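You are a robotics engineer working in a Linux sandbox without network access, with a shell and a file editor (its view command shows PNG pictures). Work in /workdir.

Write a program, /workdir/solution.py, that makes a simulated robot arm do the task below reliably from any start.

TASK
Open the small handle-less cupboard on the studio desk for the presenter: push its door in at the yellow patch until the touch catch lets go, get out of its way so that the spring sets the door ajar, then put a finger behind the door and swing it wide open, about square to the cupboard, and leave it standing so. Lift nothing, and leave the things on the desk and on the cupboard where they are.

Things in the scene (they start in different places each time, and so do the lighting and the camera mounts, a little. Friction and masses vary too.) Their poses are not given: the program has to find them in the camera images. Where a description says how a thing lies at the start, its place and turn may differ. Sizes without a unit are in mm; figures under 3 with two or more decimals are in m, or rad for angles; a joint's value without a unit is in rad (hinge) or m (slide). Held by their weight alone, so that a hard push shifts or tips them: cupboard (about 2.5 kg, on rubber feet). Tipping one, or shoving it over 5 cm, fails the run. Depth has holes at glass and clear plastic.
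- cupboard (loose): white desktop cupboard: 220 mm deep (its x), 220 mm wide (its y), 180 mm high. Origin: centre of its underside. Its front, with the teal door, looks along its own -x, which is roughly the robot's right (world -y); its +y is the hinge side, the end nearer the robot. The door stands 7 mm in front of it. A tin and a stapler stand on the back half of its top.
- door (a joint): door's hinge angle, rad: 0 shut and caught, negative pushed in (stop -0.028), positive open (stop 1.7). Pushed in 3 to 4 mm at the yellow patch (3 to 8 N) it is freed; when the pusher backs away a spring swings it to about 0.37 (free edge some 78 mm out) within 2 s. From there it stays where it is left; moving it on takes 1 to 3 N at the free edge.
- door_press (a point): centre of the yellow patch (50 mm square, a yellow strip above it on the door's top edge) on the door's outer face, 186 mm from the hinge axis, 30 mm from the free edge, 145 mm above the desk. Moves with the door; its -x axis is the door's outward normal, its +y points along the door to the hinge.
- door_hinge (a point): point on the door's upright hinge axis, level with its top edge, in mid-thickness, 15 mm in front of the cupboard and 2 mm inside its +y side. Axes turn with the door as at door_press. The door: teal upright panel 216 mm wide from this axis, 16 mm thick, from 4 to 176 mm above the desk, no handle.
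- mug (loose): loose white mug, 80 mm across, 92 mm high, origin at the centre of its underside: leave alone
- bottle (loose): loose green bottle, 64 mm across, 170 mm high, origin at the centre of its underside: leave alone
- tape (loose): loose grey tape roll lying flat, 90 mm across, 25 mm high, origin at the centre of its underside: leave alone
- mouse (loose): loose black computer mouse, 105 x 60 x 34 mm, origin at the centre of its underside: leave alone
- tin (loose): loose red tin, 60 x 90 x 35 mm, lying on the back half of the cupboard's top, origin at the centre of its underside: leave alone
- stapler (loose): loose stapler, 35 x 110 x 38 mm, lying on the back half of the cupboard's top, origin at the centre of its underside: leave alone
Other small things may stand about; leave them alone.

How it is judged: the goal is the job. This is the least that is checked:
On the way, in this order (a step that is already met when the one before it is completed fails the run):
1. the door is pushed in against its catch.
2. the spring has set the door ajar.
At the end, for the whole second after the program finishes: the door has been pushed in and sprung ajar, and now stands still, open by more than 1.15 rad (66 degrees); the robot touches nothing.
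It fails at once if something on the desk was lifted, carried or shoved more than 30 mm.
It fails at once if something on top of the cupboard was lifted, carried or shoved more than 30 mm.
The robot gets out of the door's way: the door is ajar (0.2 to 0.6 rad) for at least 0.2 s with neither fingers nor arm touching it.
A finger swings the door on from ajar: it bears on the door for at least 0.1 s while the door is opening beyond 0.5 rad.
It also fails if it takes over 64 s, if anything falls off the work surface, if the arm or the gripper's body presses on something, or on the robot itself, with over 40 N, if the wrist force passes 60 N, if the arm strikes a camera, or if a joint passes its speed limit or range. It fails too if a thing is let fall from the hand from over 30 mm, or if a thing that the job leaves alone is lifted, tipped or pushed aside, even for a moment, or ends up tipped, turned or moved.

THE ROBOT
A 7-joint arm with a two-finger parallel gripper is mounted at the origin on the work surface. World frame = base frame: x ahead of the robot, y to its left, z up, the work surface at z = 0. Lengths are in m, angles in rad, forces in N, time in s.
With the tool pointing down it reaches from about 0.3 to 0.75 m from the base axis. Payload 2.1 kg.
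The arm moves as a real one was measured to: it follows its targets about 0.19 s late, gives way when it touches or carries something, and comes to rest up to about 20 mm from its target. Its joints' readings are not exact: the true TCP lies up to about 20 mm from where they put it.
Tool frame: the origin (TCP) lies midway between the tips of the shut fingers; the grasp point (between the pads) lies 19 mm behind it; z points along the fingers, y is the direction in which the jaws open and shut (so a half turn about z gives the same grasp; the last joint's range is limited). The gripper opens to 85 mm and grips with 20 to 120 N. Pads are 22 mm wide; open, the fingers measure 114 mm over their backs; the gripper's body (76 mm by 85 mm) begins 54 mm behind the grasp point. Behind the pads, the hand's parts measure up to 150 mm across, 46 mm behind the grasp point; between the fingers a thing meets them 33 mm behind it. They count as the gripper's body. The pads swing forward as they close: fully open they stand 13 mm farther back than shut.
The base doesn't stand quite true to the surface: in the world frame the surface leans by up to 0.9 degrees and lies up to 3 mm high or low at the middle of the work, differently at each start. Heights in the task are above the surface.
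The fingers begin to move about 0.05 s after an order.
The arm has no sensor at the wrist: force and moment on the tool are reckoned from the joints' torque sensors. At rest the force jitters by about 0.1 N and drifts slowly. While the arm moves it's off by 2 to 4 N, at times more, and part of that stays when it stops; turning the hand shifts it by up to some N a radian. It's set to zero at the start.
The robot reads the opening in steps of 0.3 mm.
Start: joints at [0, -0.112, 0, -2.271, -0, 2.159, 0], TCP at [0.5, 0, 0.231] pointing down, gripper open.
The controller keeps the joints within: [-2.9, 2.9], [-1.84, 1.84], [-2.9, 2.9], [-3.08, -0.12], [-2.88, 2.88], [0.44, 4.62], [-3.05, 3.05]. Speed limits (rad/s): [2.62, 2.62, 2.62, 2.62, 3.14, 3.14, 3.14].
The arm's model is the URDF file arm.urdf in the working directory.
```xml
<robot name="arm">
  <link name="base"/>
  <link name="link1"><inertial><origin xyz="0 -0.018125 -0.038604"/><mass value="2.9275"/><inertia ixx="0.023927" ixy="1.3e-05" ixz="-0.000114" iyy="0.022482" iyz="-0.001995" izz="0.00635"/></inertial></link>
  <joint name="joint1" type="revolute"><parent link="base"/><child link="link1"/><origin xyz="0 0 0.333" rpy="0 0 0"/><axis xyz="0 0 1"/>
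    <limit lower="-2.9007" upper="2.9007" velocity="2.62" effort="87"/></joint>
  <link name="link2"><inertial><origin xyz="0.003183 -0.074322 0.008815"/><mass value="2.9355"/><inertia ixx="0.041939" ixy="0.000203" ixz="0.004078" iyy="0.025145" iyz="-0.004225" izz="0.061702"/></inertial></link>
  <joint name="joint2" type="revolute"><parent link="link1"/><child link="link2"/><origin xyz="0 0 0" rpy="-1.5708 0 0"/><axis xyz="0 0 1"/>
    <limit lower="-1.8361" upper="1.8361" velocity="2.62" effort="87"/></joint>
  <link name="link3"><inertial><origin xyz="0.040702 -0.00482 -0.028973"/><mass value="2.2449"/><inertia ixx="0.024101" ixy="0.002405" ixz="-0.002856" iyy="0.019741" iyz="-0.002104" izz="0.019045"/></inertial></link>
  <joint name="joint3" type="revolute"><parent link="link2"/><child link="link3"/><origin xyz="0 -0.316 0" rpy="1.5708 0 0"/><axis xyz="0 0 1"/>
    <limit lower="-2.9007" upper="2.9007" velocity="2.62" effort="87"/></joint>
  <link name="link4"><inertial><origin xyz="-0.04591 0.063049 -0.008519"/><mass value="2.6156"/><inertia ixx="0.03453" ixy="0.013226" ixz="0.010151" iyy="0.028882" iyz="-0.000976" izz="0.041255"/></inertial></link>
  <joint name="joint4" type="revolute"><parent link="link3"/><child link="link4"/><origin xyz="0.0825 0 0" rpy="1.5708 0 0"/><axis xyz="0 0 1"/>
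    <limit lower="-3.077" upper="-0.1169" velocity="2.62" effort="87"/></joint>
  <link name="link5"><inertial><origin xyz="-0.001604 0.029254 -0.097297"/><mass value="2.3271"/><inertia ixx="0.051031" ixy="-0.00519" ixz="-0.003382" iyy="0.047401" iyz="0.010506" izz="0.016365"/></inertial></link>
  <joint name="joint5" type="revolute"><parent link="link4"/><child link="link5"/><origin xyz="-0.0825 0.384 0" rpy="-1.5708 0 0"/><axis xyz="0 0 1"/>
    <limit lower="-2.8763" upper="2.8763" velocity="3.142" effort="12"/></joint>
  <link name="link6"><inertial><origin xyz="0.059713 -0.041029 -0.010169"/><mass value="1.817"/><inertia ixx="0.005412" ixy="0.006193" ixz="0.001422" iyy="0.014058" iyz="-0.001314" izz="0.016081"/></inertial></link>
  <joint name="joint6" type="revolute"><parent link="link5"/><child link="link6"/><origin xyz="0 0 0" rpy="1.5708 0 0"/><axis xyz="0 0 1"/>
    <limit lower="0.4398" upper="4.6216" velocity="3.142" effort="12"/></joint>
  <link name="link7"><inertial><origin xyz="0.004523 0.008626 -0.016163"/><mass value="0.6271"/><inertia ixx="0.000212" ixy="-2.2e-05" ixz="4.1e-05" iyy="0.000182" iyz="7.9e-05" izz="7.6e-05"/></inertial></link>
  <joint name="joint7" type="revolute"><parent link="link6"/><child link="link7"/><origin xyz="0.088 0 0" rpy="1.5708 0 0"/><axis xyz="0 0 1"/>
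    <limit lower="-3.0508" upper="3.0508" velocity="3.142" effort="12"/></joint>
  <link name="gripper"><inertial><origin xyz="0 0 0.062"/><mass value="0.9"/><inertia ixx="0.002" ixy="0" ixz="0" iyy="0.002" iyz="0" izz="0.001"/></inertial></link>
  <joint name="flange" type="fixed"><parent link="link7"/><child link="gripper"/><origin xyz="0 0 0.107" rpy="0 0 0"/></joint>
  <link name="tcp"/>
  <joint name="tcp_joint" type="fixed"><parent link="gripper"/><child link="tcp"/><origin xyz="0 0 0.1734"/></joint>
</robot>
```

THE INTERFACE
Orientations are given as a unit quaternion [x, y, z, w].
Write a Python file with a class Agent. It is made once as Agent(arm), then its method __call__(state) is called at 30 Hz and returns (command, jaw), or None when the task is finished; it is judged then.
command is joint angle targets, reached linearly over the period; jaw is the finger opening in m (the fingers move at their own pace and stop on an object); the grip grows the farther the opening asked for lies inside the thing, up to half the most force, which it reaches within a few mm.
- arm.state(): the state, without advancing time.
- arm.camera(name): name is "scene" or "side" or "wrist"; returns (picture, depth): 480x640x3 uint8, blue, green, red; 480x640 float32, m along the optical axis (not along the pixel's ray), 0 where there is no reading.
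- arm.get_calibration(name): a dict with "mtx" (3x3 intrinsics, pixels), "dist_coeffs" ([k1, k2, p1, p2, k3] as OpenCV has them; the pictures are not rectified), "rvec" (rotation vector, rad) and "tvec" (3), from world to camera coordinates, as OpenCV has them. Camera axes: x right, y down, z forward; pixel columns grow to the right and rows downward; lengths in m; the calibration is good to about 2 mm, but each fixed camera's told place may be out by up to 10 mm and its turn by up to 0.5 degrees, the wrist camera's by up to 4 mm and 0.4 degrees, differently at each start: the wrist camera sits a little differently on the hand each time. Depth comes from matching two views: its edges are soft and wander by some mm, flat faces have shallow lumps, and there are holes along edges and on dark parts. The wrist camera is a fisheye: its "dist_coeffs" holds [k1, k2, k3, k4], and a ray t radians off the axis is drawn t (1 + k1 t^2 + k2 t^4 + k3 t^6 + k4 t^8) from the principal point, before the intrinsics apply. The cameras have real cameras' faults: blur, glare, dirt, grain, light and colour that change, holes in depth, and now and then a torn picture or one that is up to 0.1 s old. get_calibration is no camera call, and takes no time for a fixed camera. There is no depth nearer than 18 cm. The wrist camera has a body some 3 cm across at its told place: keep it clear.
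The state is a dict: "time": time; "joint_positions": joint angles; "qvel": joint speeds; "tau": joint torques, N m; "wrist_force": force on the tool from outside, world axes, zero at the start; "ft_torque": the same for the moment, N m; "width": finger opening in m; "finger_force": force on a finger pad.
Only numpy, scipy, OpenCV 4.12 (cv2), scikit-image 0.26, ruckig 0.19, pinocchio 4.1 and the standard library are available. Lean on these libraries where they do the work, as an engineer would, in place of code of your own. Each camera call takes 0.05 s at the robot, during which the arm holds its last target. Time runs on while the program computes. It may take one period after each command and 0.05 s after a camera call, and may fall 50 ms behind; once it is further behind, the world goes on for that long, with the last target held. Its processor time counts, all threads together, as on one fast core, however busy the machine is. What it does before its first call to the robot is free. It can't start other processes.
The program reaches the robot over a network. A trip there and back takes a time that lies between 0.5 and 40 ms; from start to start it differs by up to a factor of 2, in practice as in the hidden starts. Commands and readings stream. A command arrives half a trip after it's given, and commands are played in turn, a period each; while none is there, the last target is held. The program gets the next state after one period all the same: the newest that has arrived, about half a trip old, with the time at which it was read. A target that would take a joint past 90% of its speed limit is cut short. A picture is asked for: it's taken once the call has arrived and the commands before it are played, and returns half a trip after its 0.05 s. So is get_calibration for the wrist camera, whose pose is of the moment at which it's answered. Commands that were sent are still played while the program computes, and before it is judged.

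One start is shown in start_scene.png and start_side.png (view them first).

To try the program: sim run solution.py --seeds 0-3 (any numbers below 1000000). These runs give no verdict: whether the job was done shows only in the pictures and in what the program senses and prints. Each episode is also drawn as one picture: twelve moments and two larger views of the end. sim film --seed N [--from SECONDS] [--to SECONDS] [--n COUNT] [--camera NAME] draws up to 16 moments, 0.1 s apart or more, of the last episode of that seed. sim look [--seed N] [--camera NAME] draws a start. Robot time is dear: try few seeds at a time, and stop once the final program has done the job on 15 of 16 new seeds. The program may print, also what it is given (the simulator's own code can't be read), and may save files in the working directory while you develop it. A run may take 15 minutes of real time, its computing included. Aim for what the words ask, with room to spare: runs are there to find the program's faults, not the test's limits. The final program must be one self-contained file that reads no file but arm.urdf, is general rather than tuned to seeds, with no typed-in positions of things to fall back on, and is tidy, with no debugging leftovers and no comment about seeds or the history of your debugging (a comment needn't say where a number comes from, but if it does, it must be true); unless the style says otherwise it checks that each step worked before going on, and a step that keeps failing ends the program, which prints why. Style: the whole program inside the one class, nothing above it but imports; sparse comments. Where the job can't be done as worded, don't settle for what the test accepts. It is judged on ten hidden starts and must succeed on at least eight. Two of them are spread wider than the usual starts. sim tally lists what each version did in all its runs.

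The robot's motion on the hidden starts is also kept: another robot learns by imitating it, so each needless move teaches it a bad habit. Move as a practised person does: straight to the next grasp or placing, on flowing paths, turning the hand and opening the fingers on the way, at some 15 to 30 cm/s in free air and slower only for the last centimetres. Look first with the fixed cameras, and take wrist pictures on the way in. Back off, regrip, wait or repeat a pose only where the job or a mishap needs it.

View /workdir/start_scene.png

View /workdir/start_side.png

```bash
cd /workdir; ls -la; sim --help; sim run --help; sim look --help; sim film --help; nproc; which python python3
```

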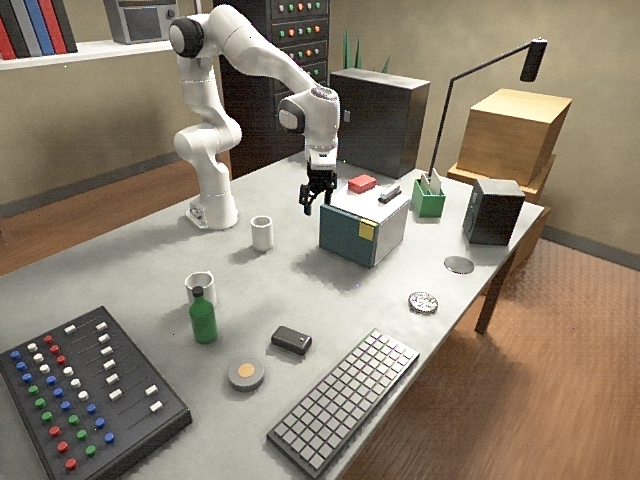

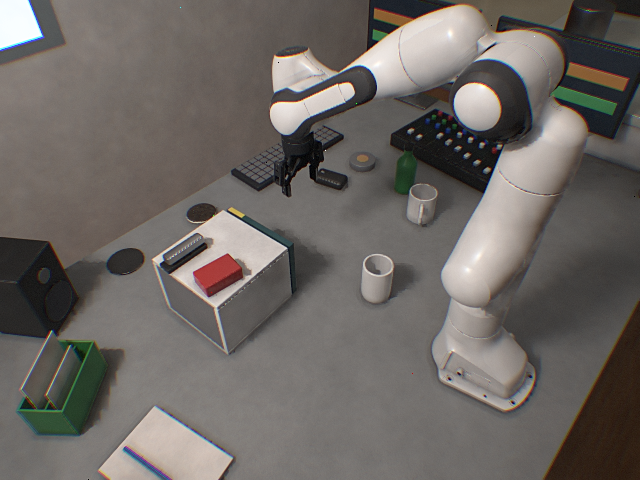

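```text
total 940
drwxr-xr-x  3 agent agent   4096 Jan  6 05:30 .
drwxr-xr-x 23 root  root    4096 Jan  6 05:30 ..
-rw-r--r--  1 agent agent   3548 Jan  1  1970 arm.urdf
drwxr-xr-x  2 agent agent   4096 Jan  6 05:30 pics
-rw-r--r--  1 agent agent 506238 Jan  1  1970 start_scene.png
-rw-r--r--  1 agent agent 436440 Jan  1  1970 start_side.png
usage: sim [-h] {run,look,film,tally} ...

positional arguments:
  {run,look,film,tally}

options:
  -h, --help            show this help message and exit
usage: sim run [-h] [--seeds SEEDS] [--film] program

positional arguments:
  program

options:
  -h, --help     show this help message and exit
  --seeds SEEDS
  --film
usage: sim look [-h] [--seed SEED] [--camera CAMERA]

options:
  -h, --help       show this help message and exit
  --seed SEED
  --camera CAMERA
usage: sim film [-h] [--seed SEED] [--from START] [--to STOP] [--n N]
                [--camera CAMERA]

options:
  -h, --help       show this help message and exit
  --seed SEED
  --from START
  --to STOP
  --n N
  --camera CAMERA
4
/bin/python
/bin/python3
```

```bash
cd /workdir; mkdir -p data; cat > cap.py <<'E'
import numpy as np, pickle, os, time
class Agent:
    def __init__(s, arm):
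        s.arm=arm
    def __call__(s, st):
        d={'st':st}
        for n in ('scene','side','wrist'):
            d[n]=s.arm.camera(n)+(s.arm.get_calibration(n),)
        k=len(os.listdir('data'))
        pickle.dump(d,open(f'data/c{k}_{os.getpid()}.pkl','wb'))
        print(k,st, {n:d[n][2] for n in ('scene','side','wrist')} if k==0 else '')
        return None
E
time sim run cap.py --seeds 0-7; ls data pics; sim tally; python -c "import cv2,pinocchio,ruckig,matplotlib"
```

```text
seed 0: ran (1.61 s)
  peaks (forces smoothed over 0.04 s; joint_speed as a share of its limit): {'wrist_N': 0.04, 'joint_speed': 0.0}
  printed:
    3 {'time': 0.0, 'joint_positions': array([-1.53690972e-05, -1.09819049e-01,  2.96625707e-05, -2.27018224e+00,
            4.59801726e-08,  2.15926580e+00,  2.93192614e-05]), 'qvel': array([-0.00167595, -0.00101209, -0.00127306,  0.00017733,  0.00075465,
            0.00281039,  0.00042425]), 'tau': array([ -0.23048316, -27.0201293 ,  -0.35670307,  22.84345586,
             0.66269582,   2.36602048,  -0.03939655]), 'wrist_force': array([0., 0., 0.]), 'ft_torque': array([-0.00394093, -0.00254914, -0.00592778]), 'finger_force': 0.0, 'width': 0.085425} 
seed 1: ran (1.57 s)
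  peaks (forces smoothed over 0.04 s; joint_speed as a share of its limit): {'wrist_N': 0.02, 'joint_speed': 0.0}
  printed:
    0 {'time': 0.0, 'joint_positions': array([ 3.25784163e-06, -1.09786470e-01,  3.70360760e-06, -2.27019655e+00,
            5.30655624e-06,  2.15931464e+00, -7.88030948e-06]), 'qvel': array([-0.00154318, -0.00023925,  0.001747  ,  0.00140866,  0.00120523,
            0.00145689,  0.00100511]), 'tau': array([ 6.64008150e-03, -2.66990184e+01, -9.72632008e-02,  2.29637392e+01,
            6.79188449e-01,  2.39452420e+00, -4.04285290e-02]), 'wrist_force': array([0., 0., 0.]), 'ft_torque': array([ 0.0058496 , -0.01338361,  0.00395968]), 'finger_force': 0.0, 'width': 0.085425} {'scene': {'mtx': array([[400.1,   0. , 310.3],
           [  0. , 400.1, 248.2],
           [  0. ,   0. ,   1. ]]), 'dist_coeffs': array([0.028, 0.   , 0.   , 0.   , 0.   ]), 'rvec': array([ 2.04214367,  0.72312816, -0.39698402]), 'tvec': array([-0.37418208, -0.06794676,  1.59966187])}, 'side': {'mtx': array([[489.59,   0.  , 316.41],
           [  0.  , 489.59, 217.19],
           [  0.  ,   0.  ,   1.  ]]), 'dist_coeffs': array([0., 0., 0., 0., 0.]), 'rvec': array([ 0.93484418, -2.44724372,  1.10099014]), 'tvec': array([0.35597671, 0.31359853, 1.10827826])}, 'wrist': {'mtx': array([[299.9  ,   0.   , 322.62 ],
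           [  0.   , 299.96 , 251.208],
           [  0.   ,   0.   ,   1.   ]]), 'dist_coeffs': array([-2.25e-02,  9.90e-04, -1.69e-03, -3.00e-05]), 'rvec': array([-2.05960419, -2.05823045, -0.3141941 ]), 'tvec': array([-0.0078999 , -0.51554125,  0.22982442])}}
seed 2: ran (1.59 s)
  peaks (forces smoothed over 0.04 s; joint_speed as a share of its limit): {'wrist_N': 0.04, 'joint_speed': 0.0}
  printed:
    1 {'time': 0.0, 'joint_positions': array([ 2.83882067e-05, -1.09805144e-01,  1.57046276e-05, -2.27018486e+00,
           -1.50886491e-05,  2.15932937e+00,  4.77637460e-06]), 'qvel': array([ 1.03255805e-03,  6.58426954e-04,  1.47094947e-03, -1.47045219e-03,
            9.33674506e-04,  5.31734852e-04,  7.80996461e-05]), 'tau': array([ -0.28352911, -27.09321018,  -0.42253974,  22.81632984,
             0.66294013,   2.36052301,  -0.04839282]), 'wrist_force': array([0., 0., 0.]), 'ft_torque': array([ 0.0014732 ,  0.00768578, -0.00418597]), 'finger_force': 0.0, 'width': 0.085425} 
seed 3: ran (1.61 s)
  peaks (forces smoothed over 0.04 s; joint_speed as a share of its limit): {'wrist_N': 0.03, 'joint_speed': 0.0}
  printed:
    2 {'time': 0.0, 'joint_positions': array([ 1.02272254e-05, -1.09826525e-01, -3.18093658e-06, -2.27019046e+00,
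            3.04136979e-05,  2.15929781e+00,  1.05006944e-05]), 'qvel': array([ 2.58644272e-04,  7.38671909e-04, -3.02979545e-04, -8.57912545e-04,
           -8.29714227e-05, -1.30897177e-03,  2.66506236e-04]), 'tau': array([ -0.10108036, -27.40143622,  -0.22612539,  22.69605785,
             0.65939293,   2.33879407,  -0.0370435 ]), 'wrist_force': array([0., 0., 0.]), 'ft_torque': array([-0.00389316, -0.0054122 , -0.00827619]), 'finger_force': 0.0, 'width': 0.085425} 
seed 4: ran (1.61 s)
  peaks (forces smoothed over 0.04 s; joint_speed as a share of its limit): {'wrist_N': 0.02, 'joint_speed': 0.0}
  printed:
    4 {'time': 0.0, 'joint_positions': array([ 7.81008416e-06, -1.09790085e-01,  1.04698588e-05, -2.27016803e+00,
            9.15838550e-06,  2.15930337e+00, -2.99903651e-05]), 'qvel': array([-0.00057627, -0.00095465, -0.00105462,  0.00018913,  0.0006411 ,
           -0.00031515, -0.00018935]), 'tau': array([  0.06035294, -26.80743821,  -0.05127218,  22.92309197,
             0.66889487,   2.39522954,  -0.05142633]), 'wrist_force': array([0., 0., 0.]), 'ft_torque': array([ 0.01537234, -0.01104106,  0.01650813]), 'finger_force': 0.0, 'width': 0.085425} 
seed 5: ran (1.56 s)
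  peaks (forces smoothed over 0.04 s; joint_speed as a share of its limit): {'wrist_N': 0.06, 'joint_speed': 0.0}
  printed:
    5 {'time': 0.0, 'joint_positions': array([ 1.20748895e-05, -1.09821227e-01,  5.37581374e-06, -2.27021496e+00,
            1.26865694e-05,  2.15928112e+00, -3.56357288e-05]), 'qvel': array([-8.75806159e-04, -1.61219385e-03,  5.50503145e-04,  1.77682596e-05,
            9.29220818e-04, -2.14240387e-03, -8.94952236e-04]), 'tau': array([ -0.34608439, -27.02664828,  -0.48940547,  22.83032752,
             0.65768138,   2.36472323,  -0.03579439]), 'wrist_force': array([0., 0., 0.]), 'ft_torque': array([-0.00129914,  0.00347739,  0.00557428]), 'finger_force': 0.0, 'width': 0.085425} 
seed 6: ran (1.61 s)
  peaks (forces smoothed over 0.04 s; joint_speed as a share of its limit): {'wrist_N': 0.03, 'joint_speed': 0.0}
  printed:
    7 {'time': 0.0, 'joint_positions': array([-1.70135880e-05, -1.09811130e-01,  4.60103542e-06, -2.27019047e+00,
           -2.14874532e-05,  2.15932648e+00, -3.14653692e-06]), 'qvel': array([-2.80871745e-05, -9.07941460e-04, -8.39472108e-05,  8.03141634e-04,
            7.29776506e-04, -3.20554754e-04, -1.23012281e-04]), 'tau': array([ -0.07499283, -26.7445084 ,  -0.1995697 ,  22.9393782 ,
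             0.66247564,   2.39274501,  -0.04619046]), 'wrist_force': array([0., 0., 0.]), 'ft_torque': array([0.00676296, 0.00246112, 0.00313671]), 'finger_force': 0.0, 'width': 0.085425} 
seed 7: ran (1.61 s)
  peaks (forces smoothed over 0.04 s; joint_speed as a share of its limit): {'wrist_N': 0.05, 'joint_speed': 0.0}
  printed:
    6 {'time': 0.0, 'joint_positions': array([-1.02147092e-05, -1.09810664e-01,  7.09760443e-07, -2.27022421e+00,
            9.33277806e-06,  2.15928354e+00, -4.29155586e-06]), 'qvel': array([ 9.45789635e-05, -6.35795486e-06,  1.68179042e-03, -8.79756567e-04,
            8.84122472e-04,  4.70978874e-04, -9.40250166e-04]), 'tau': array([ -0.30949844, -27.21003748,  -0.47450546,  22.78498814,
             0.65554074,   2.34153605,  -0.03828613]), 'wrist_force': array([0., 0., 0.]), 'ft_torque': array([-0.00825537,  0.0055285 ,  0.01497706]), 'finger_force': 0.0, 'width': 0.085425} 
8 run
data:
c0_932.pkl
c1_934.pkl
c2_933.pkl
c3_930.pkl
c4_1527.pkl
c5_1530.pkl
c6_1536.pkl
c7_1533.pkl

pics:
version 1, cap.py: 8 runs, on seeds 0-7; peak wrist force 0 N, highest fall 0 mm, largest shift of a thing to be left alone 0 mm
The program as it stands hasn't run.

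real	0m9.660s
user	0m0.021s
sys	0m0.004s
Traceback (most recent call last):
  File "<string>", line 1, in <module>
    import cv2,pinocchio,ruckig,matplotlib
ModuleNotFoundError: No module named 'matplotlib'
```

```bash
cd /workdir; cat > mont.py <<'E'
import pickle,glob,cv2,numpy as np
fs=sorted(glob.glob('data/c*.pkl'))
D=[pickle.load(open(f,'rb')) for f in fs]
for n in ('scene','side','wrist'):
    ims=[d[n][0] for d in D]+[np.zeros_like(D[0][n][0])]
    cv2.imwrite(f'm_{n}.png',np.vstack([np.hstack(ims[i:i+3]) for i in (0,3,6)]))
d=D[0]
cv2.imwrite('m_depth.png',np.hstack([cv2.applyColorMap(np.clip(d[n][1]/m*255,0,255).astype(np.uint8),cv2.COLORMAP_TURBO) for n,m in (('scene',2),('side',1.6),('wrist',.7))]))
for d in D:
  for n in ('scene','side','wrist'):
    c=d[n][2];R=cv2.Rodrigues(c['rvec'])[0];print(n,(-R.T@c['tvec']).round(3),R[2].round(3),c['mtx'][0,0],end=' | ')
  print()
E
python mont.py
```

View /workdir/m_scene.png

View /workdir/m_side.png

View /workdir/m_wrist.png

View /workdir/m_depth.png

```text
scene [ 1.163 -0.839  0.804] [-0.531  0.654 -0.539] 400.1 | side [-0.156  0.698  0.97 ] [ 0.504 -0.555 -0.662] 489.59 | wrist [0.424 0.007 0.373] [ 0.298  0.    -0.955] 299.90000000000003 | 
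scene [ 1.164 -0.819  0.829] [-0.532  0.631 -0.564] 400.1 | side [-0.173  0.693  0.991] [ 0.52  -0.545 -0.657] 489.59 | wrist [0.424 0.007 0.373] [ 0.298  0.    -0.955] 299.90000000000003 | 
scene [ 1.154 -0.829  0.842] [-0.521  0.629 -0.577] 400.1 | side [-0.202  0.707  0.941] [ 0.531 -0.575 -0.623] 489.59 | wrist [0.424 0.007 0.373] [ 0.298  0.    -0.955] 299.90000000000003 | 
scene [ 1.148 -0.827  0.85 ] [-0.523  0.639 -0.564] 400.1 | side [-0.167  0.675  0.957] [ 0.517 -0.548 -0.657] 489.59 | wrist [0.424 0.007 0.373] [ 0.298  0.    -0.955] 299.90000000000003 | 
scene [ 1.171 -0.799  0.84 ] [-0.551  0.628 -0.55 ] 400.1 | side [-0.144  0.671  0.985] [ 0.486 -0.554 -0.675] 489.59 | wrist [0.424 0.007 0.373] [ 0.298  0.    -0.955] 299.90000000000003 | 
scene [ 1.157 -0.84   0.827] [-0.522  0.649 -0.553] 400.1 | side [-0.187  0.681  0.979] [ 0.526 -0.548 -0.651] 489.59 | wrist [0.424 0.007 0.373] [ 0.298  0.    -0.955] 299.90000000000003 | 
scene [ 1.136 -0.843  0.809] [-0.517  0.656 -0.549] 400.1 | side [-0.194  0.67   0.976] [ 0.524 -0.525 -0.671] 489.59 | wrist [0.424 0.007 0.373] [ 0.298  0.    -0.955] 299.90000000000003 | 
scene [ 1.16  -0.824  0.84 ] [-0.529  0.641 -0.557] 400.1 | side [-0.158  0.685  0.976] [ 0.507 -0.566 -0.65 ] 489.59 | wrist [0.424 0.007 0.373] [ 0.298  0.    -0.955] 299.90000000000003 |
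```

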